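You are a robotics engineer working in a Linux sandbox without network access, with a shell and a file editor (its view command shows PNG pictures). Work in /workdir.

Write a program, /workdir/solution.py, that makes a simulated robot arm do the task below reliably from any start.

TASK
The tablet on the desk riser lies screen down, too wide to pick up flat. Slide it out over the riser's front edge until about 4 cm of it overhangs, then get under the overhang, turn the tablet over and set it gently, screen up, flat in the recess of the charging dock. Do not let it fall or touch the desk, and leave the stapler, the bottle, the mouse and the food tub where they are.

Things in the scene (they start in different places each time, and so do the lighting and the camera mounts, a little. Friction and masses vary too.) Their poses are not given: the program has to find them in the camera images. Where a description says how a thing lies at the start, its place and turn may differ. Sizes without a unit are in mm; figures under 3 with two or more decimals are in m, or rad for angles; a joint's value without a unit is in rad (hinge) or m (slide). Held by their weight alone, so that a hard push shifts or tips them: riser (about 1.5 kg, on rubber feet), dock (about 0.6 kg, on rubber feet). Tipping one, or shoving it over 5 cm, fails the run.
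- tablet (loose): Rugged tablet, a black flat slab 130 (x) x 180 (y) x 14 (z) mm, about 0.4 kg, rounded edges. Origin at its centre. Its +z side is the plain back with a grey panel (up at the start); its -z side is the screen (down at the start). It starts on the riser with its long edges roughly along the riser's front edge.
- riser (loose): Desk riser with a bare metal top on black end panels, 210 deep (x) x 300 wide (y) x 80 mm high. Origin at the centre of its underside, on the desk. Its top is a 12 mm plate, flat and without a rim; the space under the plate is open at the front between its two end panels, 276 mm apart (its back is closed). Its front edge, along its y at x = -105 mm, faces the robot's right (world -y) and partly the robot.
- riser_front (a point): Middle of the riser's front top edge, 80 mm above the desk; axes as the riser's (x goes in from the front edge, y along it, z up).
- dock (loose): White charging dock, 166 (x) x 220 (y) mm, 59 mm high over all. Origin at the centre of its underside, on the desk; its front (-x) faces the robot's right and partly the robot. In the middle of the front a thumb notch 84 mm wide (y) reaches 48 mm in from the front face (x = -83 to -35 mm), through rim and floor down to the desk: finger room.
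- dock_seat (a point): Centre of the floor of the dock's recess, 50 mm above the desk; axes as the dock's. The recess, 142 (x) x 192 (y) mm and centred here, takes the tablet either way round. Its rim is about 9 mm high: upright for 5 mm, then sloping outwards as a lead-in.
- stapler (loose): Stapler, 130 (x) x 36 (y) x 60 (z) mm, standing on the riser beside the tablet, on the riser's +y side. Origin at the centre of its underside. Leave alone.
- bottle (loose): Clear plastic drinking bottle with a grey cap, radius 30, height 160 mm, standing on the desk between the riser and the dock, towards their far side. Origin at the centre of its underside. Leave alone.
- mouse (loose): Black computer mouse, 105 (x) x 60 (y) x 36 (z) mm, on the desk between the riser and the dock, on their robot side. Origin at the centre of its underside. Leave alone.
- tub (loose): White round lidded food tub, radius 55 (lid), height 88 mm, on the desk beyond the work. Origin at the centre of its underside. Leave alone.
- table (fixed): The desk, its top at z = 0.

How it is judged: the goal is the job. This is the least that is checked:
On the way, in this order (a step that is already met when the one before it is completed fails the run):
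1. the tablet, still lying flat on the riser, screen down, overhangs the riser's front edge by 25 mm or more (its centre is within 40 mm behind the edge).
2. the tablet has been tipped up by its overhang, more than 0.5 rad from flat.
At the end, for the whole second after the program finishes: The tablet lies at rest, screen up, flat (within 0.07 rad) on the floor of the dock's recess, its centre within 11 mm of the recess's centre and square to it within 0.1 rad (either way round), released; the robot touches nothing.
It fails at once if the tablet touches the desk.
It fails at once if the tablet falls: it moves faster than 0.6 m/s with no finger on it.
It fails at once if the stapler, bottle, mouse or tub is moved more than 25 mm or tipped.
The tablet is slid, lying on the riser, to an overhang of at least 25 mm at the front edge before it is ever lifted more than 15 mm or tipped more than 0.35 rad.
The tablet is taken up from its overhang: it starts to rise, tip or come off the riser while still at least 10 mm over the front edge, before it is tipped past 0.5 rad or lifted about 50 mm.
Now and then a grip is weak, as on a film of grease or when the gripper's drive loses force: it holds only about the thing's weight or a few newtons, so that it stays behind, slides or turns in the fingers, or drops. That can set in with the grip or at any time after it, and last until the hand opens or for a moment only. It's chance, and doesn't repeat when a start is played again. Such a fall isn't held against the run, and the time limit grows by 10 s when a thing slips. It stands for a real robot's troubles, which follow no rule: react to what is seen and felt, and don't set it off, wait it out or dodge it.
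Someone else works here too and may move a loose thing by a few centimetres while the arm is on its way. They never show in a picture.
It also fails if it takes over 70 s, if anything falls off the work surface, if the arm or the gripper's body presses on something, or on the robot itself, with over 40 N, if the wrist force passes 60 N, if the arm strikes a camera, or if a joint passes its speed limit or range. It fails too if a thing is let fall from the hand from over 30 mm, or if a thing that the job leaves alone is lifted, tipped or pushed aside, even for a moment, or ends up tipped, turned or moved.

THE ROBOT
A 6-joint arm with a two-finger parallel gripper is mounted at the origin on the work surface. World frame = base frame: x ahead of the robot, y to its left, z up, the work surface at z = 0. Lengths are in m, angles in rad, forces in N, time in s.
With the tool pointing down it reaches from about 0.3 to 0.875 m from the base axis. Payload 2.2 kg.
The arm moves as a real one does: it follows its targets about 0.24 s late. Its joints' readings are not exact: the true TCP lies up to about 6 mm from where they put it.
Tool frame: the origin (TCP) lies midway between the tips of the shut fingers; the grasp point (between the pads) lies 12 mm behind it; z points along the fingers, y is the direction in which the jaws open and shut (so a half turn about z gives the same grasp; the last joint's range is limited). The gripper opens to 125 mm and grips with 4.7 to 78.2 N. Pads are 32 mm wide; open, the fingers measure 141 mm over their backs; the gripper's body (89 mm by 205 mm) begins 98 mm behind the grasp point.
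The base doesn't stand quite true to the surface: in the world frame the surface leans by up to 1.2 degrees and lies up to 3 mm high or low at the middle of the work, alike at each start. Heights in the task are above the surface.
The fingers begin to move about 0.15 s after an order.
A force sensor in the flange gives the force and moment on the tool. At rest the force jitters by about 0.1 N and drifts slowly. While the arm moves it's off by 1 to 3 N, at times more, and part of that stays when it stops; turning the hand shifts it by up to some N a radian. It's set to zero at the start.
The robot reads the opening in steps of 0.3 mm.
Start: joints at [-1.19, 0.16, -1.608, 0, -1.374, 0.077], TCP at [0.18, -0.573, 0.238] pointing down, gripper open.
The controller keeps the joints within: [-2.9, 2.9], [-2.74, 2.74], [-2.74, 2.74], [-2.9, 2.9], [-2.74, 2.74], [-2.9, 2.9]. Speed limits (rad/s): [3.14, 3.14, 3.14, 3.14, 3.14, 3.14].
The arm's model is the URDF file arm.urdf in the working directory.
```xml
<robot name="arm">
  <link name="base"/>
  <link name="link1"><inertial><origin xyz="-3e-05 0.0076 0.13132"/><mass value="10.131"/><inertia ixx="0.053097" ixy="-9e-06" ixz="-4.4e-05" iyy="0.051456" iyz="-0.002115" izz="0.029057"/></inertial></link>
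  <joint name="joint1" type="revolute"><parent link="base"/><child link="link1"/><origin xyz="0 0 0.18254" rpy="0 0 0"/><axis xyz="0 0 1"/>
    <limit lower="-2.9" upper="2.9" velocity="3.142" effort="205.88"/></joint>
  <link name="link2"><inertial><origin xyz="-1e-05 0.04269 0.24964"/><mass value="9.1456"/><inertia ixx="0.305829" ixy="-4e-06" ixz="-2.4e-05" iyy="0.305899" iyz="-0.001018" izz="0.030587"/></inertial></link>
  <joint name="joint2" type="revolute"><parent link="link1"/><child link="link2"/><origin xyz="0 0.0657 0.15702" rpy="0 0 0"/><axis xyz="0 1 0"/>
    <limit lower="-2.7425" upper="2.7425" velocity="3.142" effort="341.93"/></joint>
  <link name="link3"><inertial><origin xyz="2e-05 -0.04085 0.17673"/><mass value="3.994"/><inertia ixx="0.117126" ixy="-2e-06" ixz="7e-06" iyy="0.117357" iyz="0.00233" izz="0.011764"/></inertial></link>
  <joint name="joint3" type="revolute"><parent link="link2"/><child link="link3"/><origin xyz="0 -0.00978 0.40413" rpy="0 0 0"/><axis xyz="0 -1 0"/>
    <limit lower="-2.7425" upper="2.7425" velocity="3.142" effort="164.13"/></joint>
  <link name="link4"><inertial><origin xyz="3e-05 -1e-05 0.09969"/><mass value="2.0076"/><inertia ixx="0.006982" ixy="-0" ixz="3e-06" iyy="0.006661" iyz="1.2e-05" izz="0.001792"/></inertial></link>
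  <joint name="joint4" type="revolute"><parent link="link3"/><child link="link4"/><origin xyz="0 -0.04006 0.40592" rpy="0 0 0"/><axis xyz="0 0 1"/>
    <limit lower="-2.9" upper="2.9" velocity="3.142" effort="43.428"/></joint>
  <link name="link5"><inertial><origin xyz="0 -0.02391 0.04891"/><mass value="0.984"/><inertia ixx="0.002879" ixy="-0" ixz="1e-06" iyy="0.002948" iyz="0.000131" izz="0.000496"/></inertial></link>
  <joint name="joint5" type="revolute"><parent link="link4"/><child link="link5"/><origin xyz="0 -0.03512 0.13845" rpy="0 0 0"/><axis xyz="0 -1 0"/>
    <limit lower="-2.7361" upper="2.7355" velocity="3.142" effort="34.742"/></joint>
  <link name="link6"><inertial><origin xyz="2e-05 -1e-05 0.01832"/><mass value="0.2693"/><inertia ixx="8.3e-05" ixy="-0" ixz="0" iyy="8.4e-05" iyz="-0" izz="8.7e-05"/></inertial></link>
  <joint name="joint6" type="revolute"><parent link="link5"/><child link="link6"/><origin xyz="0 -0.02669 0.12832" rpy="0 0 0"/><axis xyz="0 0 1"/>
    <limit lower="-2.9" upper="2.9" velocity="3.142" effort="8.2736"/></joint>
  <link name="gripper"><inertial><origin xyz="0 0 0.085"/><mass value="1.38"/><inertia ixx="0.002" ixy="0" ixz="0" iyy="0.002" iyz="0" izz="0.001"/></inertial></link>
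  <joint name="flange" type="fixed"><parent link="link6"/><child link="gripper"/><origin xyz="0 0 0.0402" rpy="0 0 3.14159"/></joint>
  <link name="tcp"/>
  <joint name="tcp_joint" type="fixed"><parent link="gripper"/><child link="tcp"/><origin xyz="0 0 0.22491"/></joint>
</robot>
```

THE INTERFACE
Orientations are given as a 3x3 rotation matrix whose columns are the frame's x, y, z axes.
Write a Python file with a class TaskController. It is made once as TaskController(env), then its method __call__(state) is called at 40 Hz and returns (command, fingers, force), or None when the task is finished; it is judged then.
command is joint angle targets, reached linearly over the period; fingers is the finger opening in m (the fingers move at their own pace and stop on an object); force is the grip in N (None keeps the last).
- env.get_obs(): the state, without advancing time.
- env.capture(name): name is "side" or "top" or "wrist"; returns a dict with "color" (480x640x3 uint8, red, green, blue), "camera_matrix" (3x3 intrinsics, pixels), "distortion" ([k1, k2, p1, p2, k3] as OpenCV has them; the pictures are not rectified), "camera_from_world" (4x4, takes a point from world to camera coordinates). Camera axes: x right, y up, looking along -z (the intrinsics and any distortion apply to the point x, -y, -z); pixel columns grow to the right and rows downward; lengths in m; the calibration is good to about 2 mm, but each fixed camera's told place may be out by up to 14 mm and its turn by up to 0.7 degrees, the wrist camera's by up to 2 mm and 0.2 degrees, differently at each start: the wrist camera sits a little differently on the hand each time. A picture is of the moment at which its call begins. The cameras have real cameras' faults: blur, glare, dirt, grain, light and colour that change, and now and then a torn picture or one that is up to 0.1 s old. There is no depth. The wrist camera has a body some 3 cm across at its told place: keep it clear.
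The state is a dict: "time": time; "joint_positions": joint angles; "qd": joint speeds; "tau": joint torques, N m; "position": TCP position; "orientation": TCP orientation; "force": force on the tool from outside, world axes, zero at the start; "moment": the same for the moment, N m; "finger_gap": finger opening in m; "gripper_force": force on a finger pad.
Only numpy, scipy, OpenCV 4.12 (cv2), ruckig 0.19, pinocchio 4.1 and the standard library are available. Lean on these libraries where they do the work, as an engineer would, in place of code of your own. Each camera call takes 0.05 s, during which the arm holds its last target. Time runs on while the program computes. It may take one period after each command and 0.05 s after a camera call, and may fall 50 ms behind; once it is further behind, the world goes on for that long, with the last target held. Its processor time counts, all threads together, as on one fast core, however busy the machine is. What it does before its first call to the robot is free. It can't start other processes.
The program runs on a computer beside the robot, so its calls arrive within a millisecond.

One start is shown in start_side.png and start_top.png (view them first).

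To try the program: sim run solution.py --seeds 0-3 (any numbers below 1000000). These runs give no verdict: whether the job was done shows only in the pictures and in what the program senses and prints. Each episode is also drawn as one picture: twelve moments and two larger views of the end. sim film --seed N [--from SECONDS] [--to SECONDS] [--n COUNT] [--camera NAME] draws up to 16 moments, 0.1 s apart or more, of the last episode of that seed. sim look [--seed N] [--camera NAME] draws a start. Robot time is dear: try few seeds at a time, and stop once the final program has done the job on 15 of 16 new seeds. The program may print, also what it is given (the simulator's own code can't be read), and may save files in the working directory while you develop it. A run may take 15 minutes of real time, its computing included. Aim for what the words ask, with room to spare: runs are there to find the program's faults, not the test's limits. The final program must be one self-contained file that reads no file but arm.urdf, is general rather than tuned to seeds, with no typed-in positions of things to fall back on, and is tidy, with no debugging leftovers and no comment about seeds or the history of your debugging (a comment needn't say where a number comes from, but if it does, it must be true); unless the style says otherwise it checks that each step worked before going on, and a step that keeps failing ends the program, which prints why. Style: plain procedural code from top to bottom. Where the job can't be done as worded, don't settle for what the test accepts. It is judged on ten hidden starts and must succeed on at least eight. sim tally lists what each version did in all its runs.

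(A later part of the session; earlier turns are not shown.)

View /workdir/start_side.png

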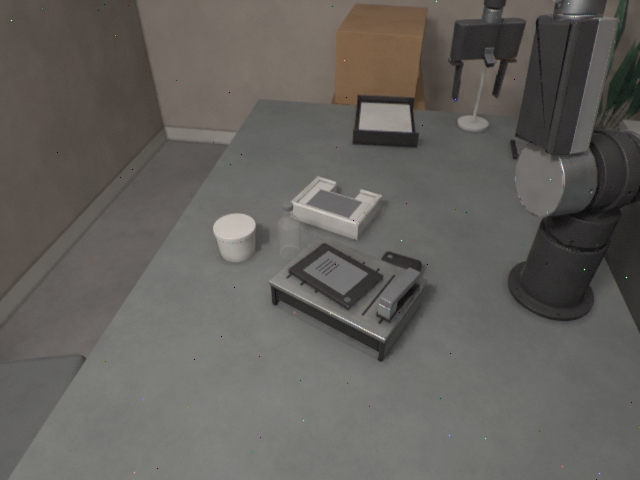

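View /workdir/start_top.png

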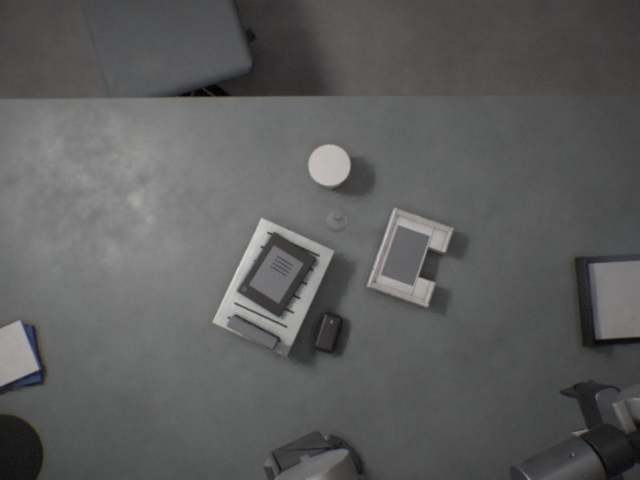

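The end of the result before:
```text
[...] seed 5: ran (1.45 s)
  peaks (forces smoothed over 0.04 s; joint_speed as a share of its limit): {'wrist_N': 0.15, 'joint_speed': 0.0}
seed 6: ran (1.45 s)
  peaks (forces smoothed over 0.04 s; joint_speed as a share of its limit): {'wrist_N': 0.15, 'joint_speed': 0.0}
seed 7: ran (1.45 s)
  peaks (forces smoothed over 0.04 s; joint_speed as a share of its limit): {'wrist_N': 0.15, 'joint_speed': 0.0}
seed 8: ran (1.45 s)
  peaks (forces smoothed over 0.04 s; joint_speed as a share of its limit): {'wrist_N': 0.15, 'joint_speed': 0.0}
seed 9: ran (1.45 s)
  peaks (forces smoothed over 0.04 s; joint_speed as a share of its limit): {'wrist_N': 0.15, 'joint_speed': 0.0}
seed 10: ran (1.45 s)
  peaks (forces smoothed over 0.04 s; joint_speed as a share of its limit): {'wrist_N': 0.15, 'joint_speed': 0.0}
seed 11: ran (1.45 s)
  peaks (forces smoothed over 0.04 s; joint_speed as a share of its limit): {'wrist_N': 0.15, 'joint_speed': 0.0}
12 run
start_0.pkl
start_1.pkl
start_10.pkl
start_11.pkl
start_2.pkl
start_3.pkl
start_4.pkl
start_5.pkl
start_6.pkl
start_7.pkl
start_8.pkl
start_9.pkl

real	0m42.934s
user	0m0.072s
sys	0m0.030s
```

```bash
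cd /workdir; cat > dev/v0.py <<'E'
import numpy as np, pickle, cv2
def project(c,P):
    T=c['camera_from_world'];p=(P@T[:3,:3].T+T[:3,3])*[1,-1,-1]
    return cv2.projectPoints(p.reshape(-1,1,3),np.zeros(3),np.zeros(3),c['camera_matrix'],np.array(c['distortion']))[0].reshape(P.shape[:-1]+(2,))
def ortho(c,z,cx,cy,yaw,w,h,res):
    u,v=np.meshgrid((np.arange(w)-(w-1)/2)*res,-(np.arange(h)-(h-1)/2)*res)
    P=np.stack([cx+np.cos(yaw)*u-np.sin(yaw)*v,cy+np.sin(yaw)*u+np.cos(yaw)*v,np.full_like(u,z)],-1)
    m=project(c,P).astype(np.float32)
    return cv2.remap(c['color'],m[...,0],m[...,1],cv2.INTER_CUBIC)
if __name__=='__main__':
    ims=[]
    for k in range(12):
        d=pickle.load(open(f'dev/data/start_{k}.pkl','rb'))
        im=ortho(d['top'],.07,.55,0,-np.pi/2,500,350,.002)
        for x in np.arange(-.4,.5,.1): cv2.line(im,(int(250+x*500),0),(int(250+x*500),5),(255,0,0))
        for x in np.arange(.3,.9,.1): cv2.line(im,(0,int(175-(x-.55)*500)),(5,int(175-(x-.55)*500)),(255,0,0))
        ims.append(im)
    cv2.imwrite('/tmp/m.png',np.vstack([np.hstack(ims[k:k+4]) for k in (0,4,8)])[...,::-1])
    ims=[pickle.load(open(f'dev/data/start_{k}.pkl','rb'))['side']['color'][100:420,130:570] for k in range(12)]
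    cv2.imwrite('/tmp/s.png',np.vstack([np.hstack(ims[k:k+4]) for k in (0,4,8)])[...,::-1])
E
python3 dev/v0.py
```

View /tmp/m.png

View /tmp/s.png

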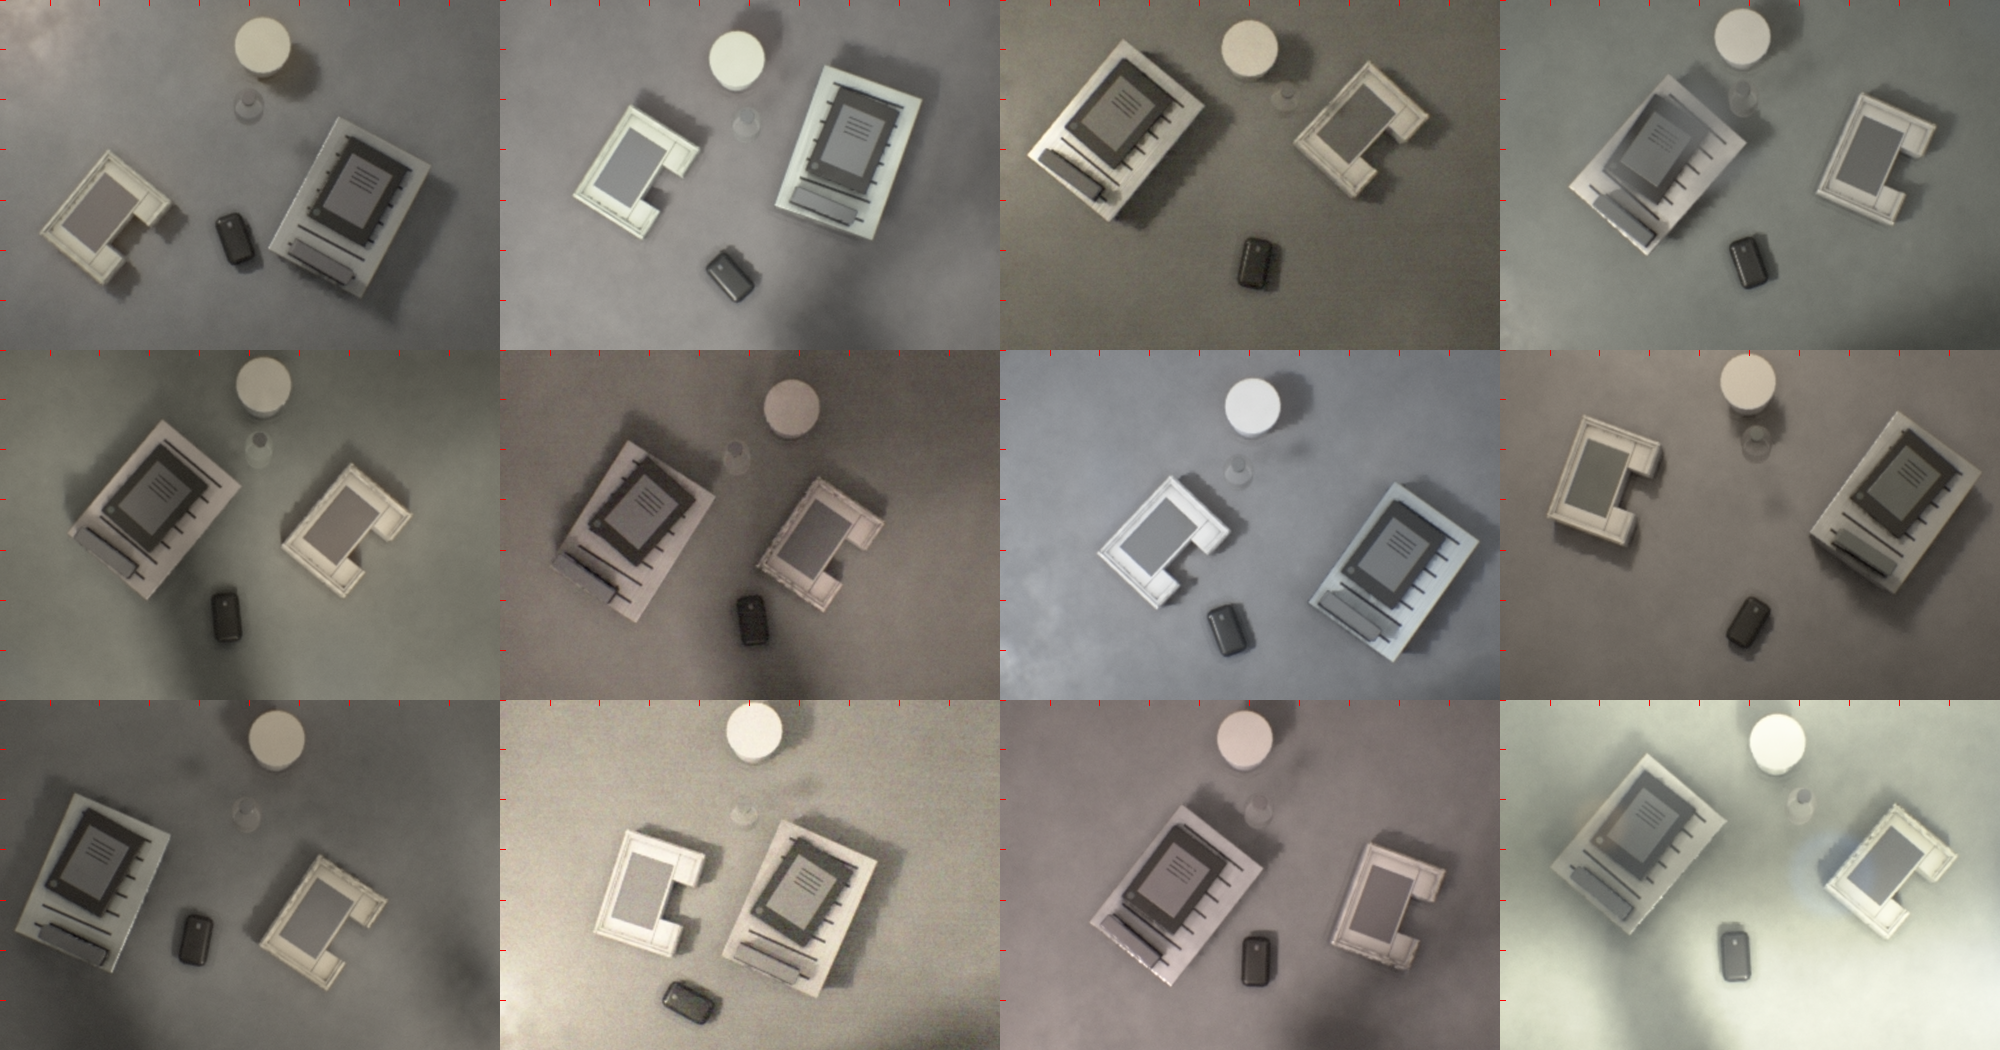

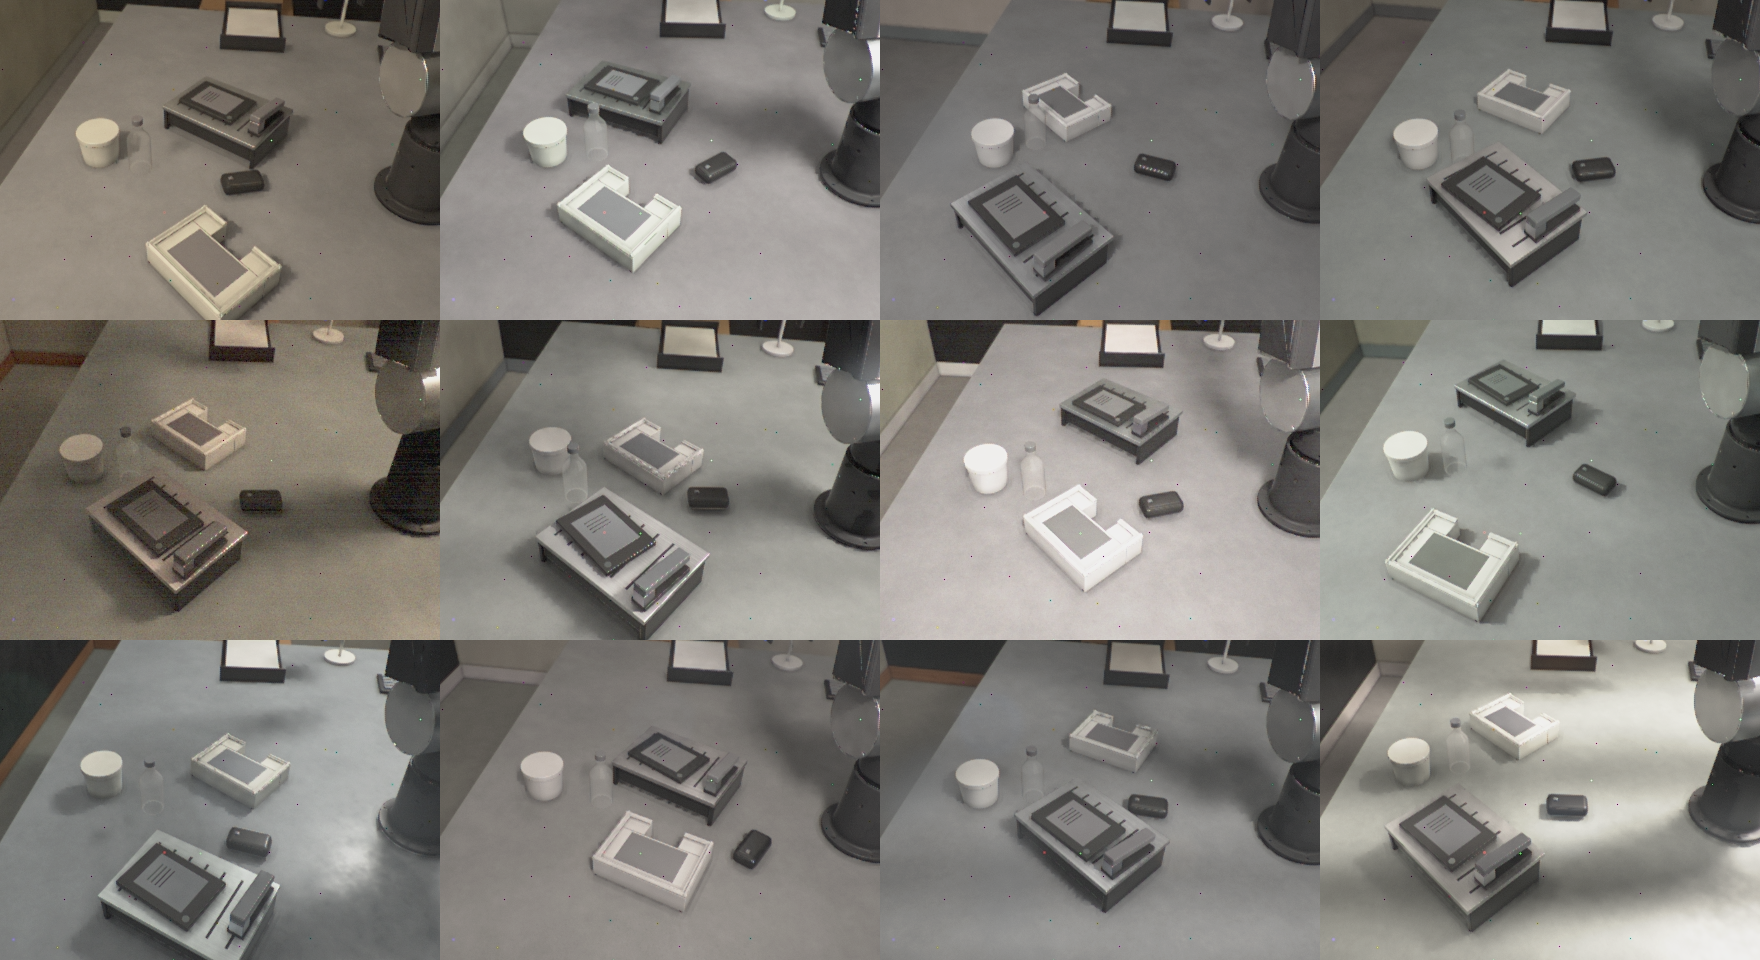

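```bash
cd /workdir; (for s in $(seq 100 159); do sim look --seed $s --camera top; done > dev/looks.txt) ; tail -2 dev/looks.txt
cat > dev/v1.py <<'E'
import sys; sys.path.insert(0,'dev')
from v0 import *
import time
def rect(x0,x1,y0,y1,s):
    # axis, pos, lo, hi, sign of the brightness gradient along +axis
    return [(0,x0,y0,y1,s),(0,x1,y0,y1,-s),(1,y0,x0,x1,s),(1,y1,x0,x1,-s)]
TAB=rect(-.065,.065,-.09,.09,-1)+rect(-.042,.042,-.062,.062,1)
RIS=rect(-.105,.105,-.15,.15,1)
DOCK=[(0,.083,-.11,.11,-1),(1,-.11,-.083,.083,1),(1,.11,-.083,.083,-1),(0,-.083,-.11,-.042,1),(0,-.083,.042,.11,1),(1,-.042,-.083,-.035,-1),(1,.042,-.083,-.035,1),(0,.048,-.066,.066,1),(1,-.066,-.03,.048,-1),(1,.066,-.03,.048,1)]
def search(c,model,z,yaws,cx=.57,cy=0,n=340,res=.003):
    g=ortho(c,z,cx,cy,0,n,n,res)[::-1]
    g=cv2.GaussianBlur(np.log(g.astype(np.float32).mean(2)+10),(0,0),1.0)
    best=(-1,)
    for a in yaws:
        M=cv2.getRotationMatrix2D(((n-1)/2,)*2,np.degrees(a),1)
        r=cv2.warpAffine(g,M,(n,n),borderMode=cv2.BORDER_REPLICATE)
        G=[cv2.Sobel(r,-1,1,0,scale=1/8),cv2.Sobel(r,-1,0,1,scale=1/8)]
        m=cv2.magnitude(*G)+.02
        C=[np.cumsum(G[0]/m,0),np.cumsum(G[1]/m,1).T]
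        p=55;S=np.zeros((n-2*p,n-2*p),np.float32);L=0
        for ax,pos,lo,hi,s in model:
            i,l,h=[int(round(v/res)) for v in (pos,lo,hi)]
            t=C[ax][p+h:n-p+h,p+i:n-p+i]-C[ax][p+l:n-p+l,p+i:n-p+i]
            S+=s*(t.T if ax else t);L+=h-l
        _,mx,_,(u,v)=cv2.minMaxLoc(S)
        if mx/L>best[0]:
            u=(u+p-(n-1)/2)*res;v=(v+p-(n-1)/2)*res
            best=(mx/L,cx+np.cos(a)*u-np.sin(a)*v,cy+np.sin(a)*u+np.cos(a)*v,a)
    return best
if __name__=='__main__':
    np.set_printoptions(precision=3,suppress=True)
    acc=[[],[],[]]
    for k in range(12):
        c=pickle.load(open(f'dev/data/start_{k}.pkl','rb'))['top']
        t=time.time();out=[]
        for j,(m,z) in enumerate(((TAB,.094),(RIS,.08),(DOCK,.055))):
            b=search(c,m,z,np.radians(np.arange(25,100,1)))
            out+=b;acc[j].append(ortho(c,z,b[1],b[2],b[3],600,700,.0005).astype(float))
        print(np.array(out),time.time()-t)
    cv2.imwrite('/tmp/m.png',np.hstack([np.mean(a,0) for a in acc])[...,::-1]*1.4)
E
python3 dev/v1.py
```

View /tmp/m.png

```text
picture: /workdir/pics/look_69.png
picture: /workdir/pics/look_70.png
[ 0.847  0.516 -0.212  1.065  0.804  0.484 -0.197  1.082  0.746  0.47
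  0.294  0.873] 2.6954901218414307
[ 0.802  0.616 -0.203  1.169  0.88   0.593 -0.195  1.222  0.766  0.558
  0.232  1.012] 2.999180555343628
[ 0.835  0.669  0.258  0.855  0.893  0.638  0.267  0.89   0.788  0.648
 -0.222  0.82 ] 2.8471391201019287
[ 0.715  0.599  0.185  0.977  0.811  0.569  0.185  0.838  0.79   0.585
 -0.251  1.152] 3.248837947845459
[ 0.821  0.599  0.187  0.855  0.719  0.579  0.19   0.873  0.726  0.542
 -0.194  0.873] 2.8430981636047363
[ 0.862  0.574  0.213  0.855  0.676  0.538  0.234  1.012  0.697  0.513
 -0.141  0.96 ] 2.5391671657562256
[ 0.846  0.49  -0.283  0.925  0.824  0.455 -0.287  0.96   0.786  0.519
  0.177  0.82 ] 2.994810104370117
[ 0.833  0.628 -0.302  0.873  0.818  0.592 -0.289  0.942  0.775  0.642
  0.298  1.222] 2.892716407775879
[ 0.858  0.573  0.305  1.065  0.86   0.533  0.311  1.152  0.711  0.454
 -0.148  0.977] 2.804255723953247
[ 0.846  0.515 -0.102  1.012  0.724  0.482 -0.097  1.152  0.736  0.515
  0.205  1.257] 3.0333597660064697
[ 0.811  0.54   0.15   0.942  0.813  0.507  0.146  0.908  0.784  0.488
 -0.275  1.222] 2.868903875350952
[ 0.768  0.645  0.21   0.908  0.762  0.61   0.223  0.873  0.675  0.559
 -0.286  0.873] 3.063486337661743
[ WARN:0@35.167] global loadsave.cpp:1063 imwrite_ Unsupported depth image for selected encoder is fallbacked to CV_8U.
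```

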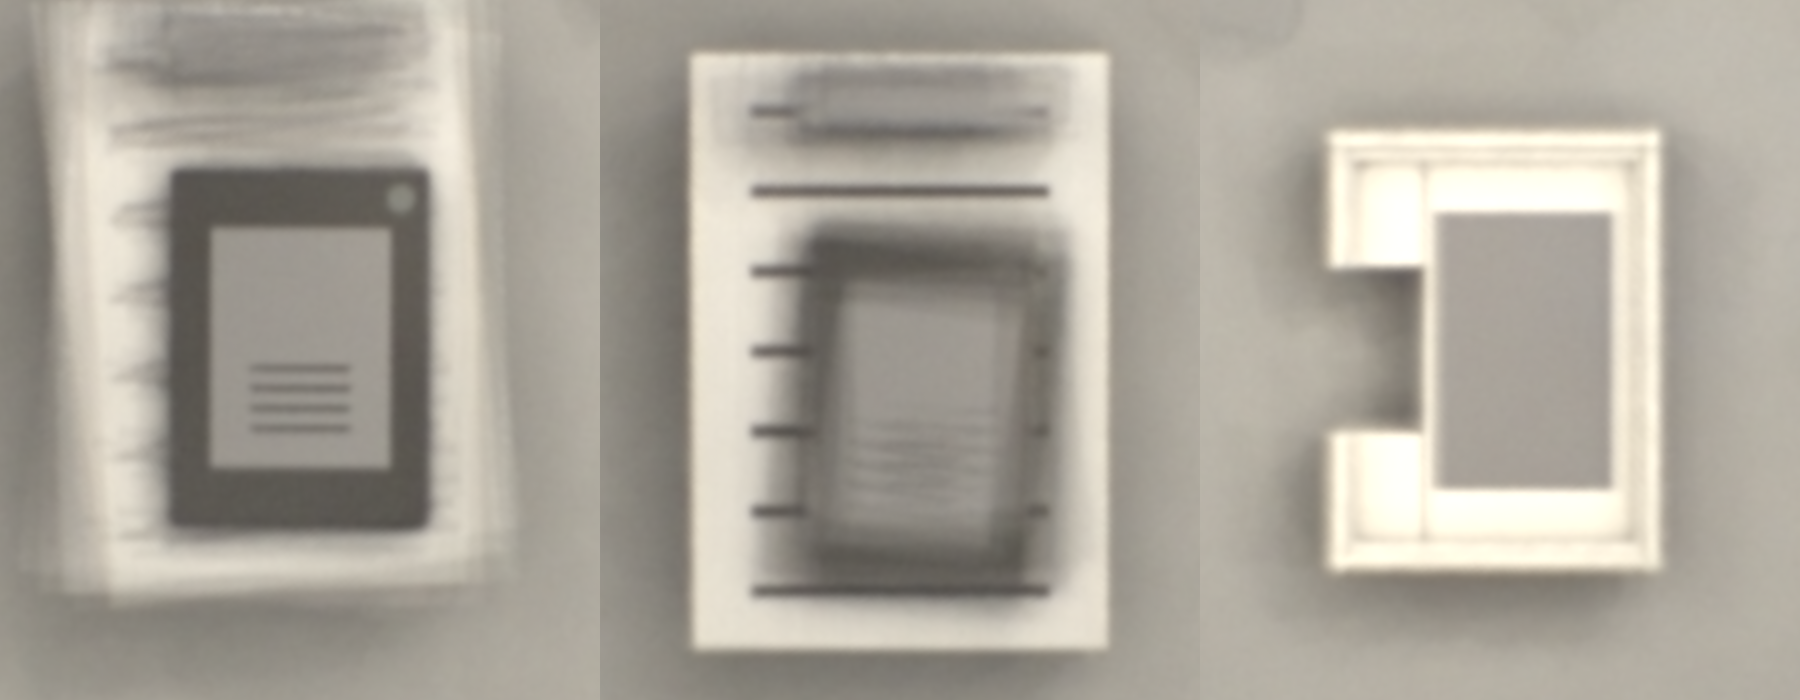

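```bash
cd /workdir; cat > dev/v2.py <<'E'
import sys; sys.path.insert(0,'dev')
from v1 import *
cv2.setNumThreads(1)
cs=[pickle.load(open(f'dev/data/start_{k}.pkl','rb'))['top'] for k in range(12)]
T=np.mean([np.linalg.inv(c['camera_from_world']) for c in cs],0);print(T, np.std([np.linalg.inv(c['camera_from_world']) for c in cs],0))
u,s,vt=np.linalg.svd(T[:3,:3]);T[:3,:3]=u@vt
res=[];A=[];B=[]
for k in range(11,71):
    c=dict(cs[0]);c['camera_from_world']=np.linalg.inv(T);c['color']=cv2.imread(f'pics/look_{k}.png')[...,::-1].copy()
    out=[search(c,m,z,np.radians(np.arange(30,96,2))) for m,z in ((TAB,.094),(RIS,.08),(DOCK,.055))]
    res.append(out)
    for L,b,off in ((A,out[0],.18),(B,out[2],.12)):
        im=ortho(c,.1,b[1]-off*np.cos(b[3]),b[2]-off*np.sin(b[3]),b[3] if L is B else out[1][3],200,150,.003) if L is B else ortho(c,.1,b[1]-off*np.cos(out[1][3]),b[2]-off*np.sin(out[1][3]),out[1][3],200,150,.003)
        im=np.clip(im*(110/np.median(im)),0,255).astype(np.uint8)
        for y in (60,90): cv2.line(im,(0,y),(130,y),(255,0,0))
        cv2.putText(im,str(k+89),(2,12),0,.45,(255,255,0))
        L.append(im)
res=np.array(res);np.save('dev/layouts.npy',res)
np.set_printoptions(precision=3,suppress=True,linewidth=150)
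print(res.min(0),res.max(0))
for r in res:
    a=r[1,3];d=r[0,1:3]-r[1,1:3]
    print(r[1,1:],r[2,1:],np.array([np.cos(a)*d[0]+np.sin(a)*d[1],-np.sin(a)*d[0]+np.cos(a)*d[1],r[0,3]-a]))
for L,n in ((A,'a'),(B,'b')): cv2.imwrite(f'/tmp/{n}.png',np.vstack([np.hstack(L[k:k+10]) for k in range(0,60,10)])[...,::-1])
E
python3 dev/v2.py
```

View /tmp/a.png

View /tmp/b.png

```text
[[ 0.00367485  0.99409153 -0.10585506  0.39756112]
 [-0.99972448  0.00409251  0.00412135  0.01304899]
 [ 0.004447    0.10583881  0.99423156  1.65164418]
 [ 0.          0.          0.          1.        ]] [[0.02001157 0.00134415 0.01268689 0.01485937]
 [0.00016866 0.01996367 0.01089239 0.00940851]
 [0.01082513 0.01276984 0.00131551 0.01066377]
 [0.         0.         0.         0.        ]]
[[ 0.402  0.44  -0.354  0.733]
 [ 0.313  0.42  -0.344  0.873]
 [ 0.389  0.431 -0.374  0.803]] [[0.887 0.706 0.378 1.361]
 [0.903 0.657 0.375 1.292]
 [0.817 0.686 0.389 1.292]]
[0.576 0.268 0.908] [ 0.643 -0.294  1.257] [ 0.003 -0.012  0.   ]
[ 0.526 -0.24   1.082] [0.578 0.116 0.977] [ 0.006 -0.021  0.   ]
[0.481 0.156 0.977] [ 0.638 -0.275  1.117] [ 0.006 -0.038  0.105]
[ 0.622 -0.317  1.222] [0.601 0.185 1.152] [ 0.011 -0.03  -0.035]
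[0.616 0.256 0.908] [ 0.612 -0.099  1.012] [ 0.016 -0.043  0.07 ]
[0.561 0.294 1.047] [ 0.509 -0.23   1.047] [ 0.006 -0.03  -0.07 ]
[ 0.614 -0.239  1.047] [0.632 0.154 0.942] [ 0.002 -0.025  0.175]
[0.529 0.273 1.152] [ 0.551 -0.321  1.292] [ 0.018 -0.037 -0.14 ]
[0.464 0.178 0.977] [0.451 0.165 0.977] [ 0.012 -0.03  -0.035]
[ 0.531 -0.301  0.977] [0.464 0.389 1.047] [ 0.023 -0.018  0.035]
[ 0.609 -0.277  1.047] [0.658 0.15  1.152] [ 0.012 -0.03  -0.14 ]
[0.593 0.152 1.152] [ 0.525 -0.173  1.292] [ 0.003 -0.035 -0.175]
[0.471 0.375 0.873] [ 0.524 -0.168  0.942] [ 0.015 -0.043  0.105]
[0.59  0.175 1.117] [ 0.581 -0.203  0.873] [ 0.014 -0.031 -0.07 ]
[ 0.528 -0.335  1.117] [0.464 0.288 1.047] [-0.001 -0.041  0.035]
[ 0.604 -0.303  1.187] [0.524 0.218 1.012] [ 0.009 -0.042  0.   ]
[0.538 0.372 1.257] [ 0.619 -0.239  1.117] [ 0.008 -0.039 -0.07 ]
[0.557 0.208 1.012] [ 0.543 -0.374  1.012] [ 0.012 -0.018 -0.175]
[ 0.657 -0.201  0.977] [0.681 0.185 1.292] [ 0.02  -0.046  0.035]
[0.595 0.264 0.908] [ 0.589 -0.362  0.803] [ 0.021 -0.043 -0.105]
[0.512 0.103 1.117] [ 0.53  -0.288  1.012] [ 0.017 -0.045 -0.035]
[0.42  0.302 1.082] [ 0.649 -0.249  1.012] [ 0.001 -0.022  0.175]
[0.539 0.182 0.977] [ 0.544 -0.215  0.873] [ 0.021 -0.043  0.035]
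[ 0.629 -0.156  0.942] [0.633 0.308 0.942] [ 0.017 -0.03   0.105]
[ 0.544 -0.144  1.152] [0.671 0.163 1.117] [ 0.009 -0.037  0.14 ]
[0.645 0.233 0.942] [ 0.649 -0.16   1.257] [ 0.004 -0.028 -0.07 ]
[ 0.62  -0.344  1.292] [ 0.595 -0.311  1.292] [ 0.689  0.215 -0.244]
[0.588 0.308 1.222] [ 0.576 -0.23   1.187] [ 0.002 -0.015  0.14 ]
[ 0.646 -0.131  1.012] [0.686 0.129 1.222] [ 0.009 -0.019  0.14 ]
[ 0.447 -0.254  1.222] [0.431 0.114 1.012] [ 0.008 -0.037 -0.14 ]
[ 0.485 -0.235  1.012] [0.62  0.24  1.047] [-0.001 -0.032  0.07 ]
[0.622 0.118 0.908] [ 0.547 -0.213  1.082] [ 0.021 -0.023  0.07 ]
[ 0.55  -0.339  1.222] [0.488 0.265 1.292] [ 0.005 -0.012 -0.105]
[0.452 0.183 1.082] [ 0.558 -0.342  1.257] [ 0.015 -0.023 -0.07 ]
[ 0.507 -0.144  1.187] [0.563 0.284 1.152] [ 0.009 -0.029 -0.175]
[0.49  0.245 1.257] [ 0.534 -0.319  1.082] [ 0.013 -0.03  -0.14 ]
[0.562 0.187 1.012] [ 0.659 -0.151  0.908] [ 0.015 -0.032 -0.105]
[0.58  0.324 1.117] [ 0.572 -0.365  0.977] [ 0.011 -0.018  0.105]
[0.502 0.166 1.257] [ 0.534 -0.244  0.908] [ 0.012 -0.033 -0.105]
[0.436 0.342 0.873] [ 0.648 -0.185  0.873] [ 0.017 -0.042 -0.14 ]
[0.602 0.301 0.942] [ 0.539 -0.286  0.908] [ 0.018 -0.041 -0.14 ]
[ 0.546 -0.185  0.908] [0.567 0.371 0.942] [ 0.02  -0.025 -0.105]
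[ 0.581 -0.261  1.257] [0.578 0.152 0.942] [ 0.009 -0.032 -0.07 ]
[0.522 0.329 1.117] [ 0.59  -0.273  0.873] [ 0.006 -0.034 -0.035]
[ 0.501 -0.184  0.908] [0.485 0.202 1.222] [ 0.004 -0.041 -0.105]
[0.521 0.134 0.942] [ 0.485 -0.239  1.187] [ 0.018 -0.037 -0.07 ]
[0.533 0.237 0.977] [ 0.503 -0.317  1.152] [-0.001 -0.014 -0.105]
[ 0.594 -0.157  1.082] [0.611 0.184 1.152] [ 0.003 -0.026 -0.14 ]
[ 0.427 -0.266  1.152] [0.544 0.14  0.942] [ 0.014 -0.026  0.175]
[0.632 0.138 1.117] [ 0.556 -0.263  1.292] [ 0.011 -0.017  0.175]
[0.639 0.245 0.977] [ 0.59  -0.294  0.838] [ 0.007 -0.028  0.14 ]
[ 0.547 -0.315  1.082] [0.665 0.257 1.222] [ 0.009 -0.043  0.035]
[ 0.472 -0.252  1.082] [0.527 0.138 1.012] [ 0.015 -0.015  0.105]
[0.461 0.327 1.187] [ 0.44  -0.242  1.082] [ 0.002 -0.014 -0.14 ]
[0.618 0.235 0.908] [ 0.557 -0.233  1.222] [ 0.006 -0.034  0.105]
[0.448 0.368 1.117] [ 0.46  -0.22   1.222] [ 0.009 -0.032 -0.14 ]
[ 0.525 -0.313  0.908] [0.518 0.075 1.187] [ 0.003 -0.015 -0.14 ]
[ 0.559 -0.176  0.942] [0.581 0.302 1.152] [ 0.013 -0.04  -0.035]
[ 0.486 -0.219  1.082] [0.583 0.191 1.292] [ 0.021 -0.03   0.   ]
[ 0.589 -0.253  0.977] [0.516 0.177 1.257] [ 0.008 -0.041 -0.105]
```

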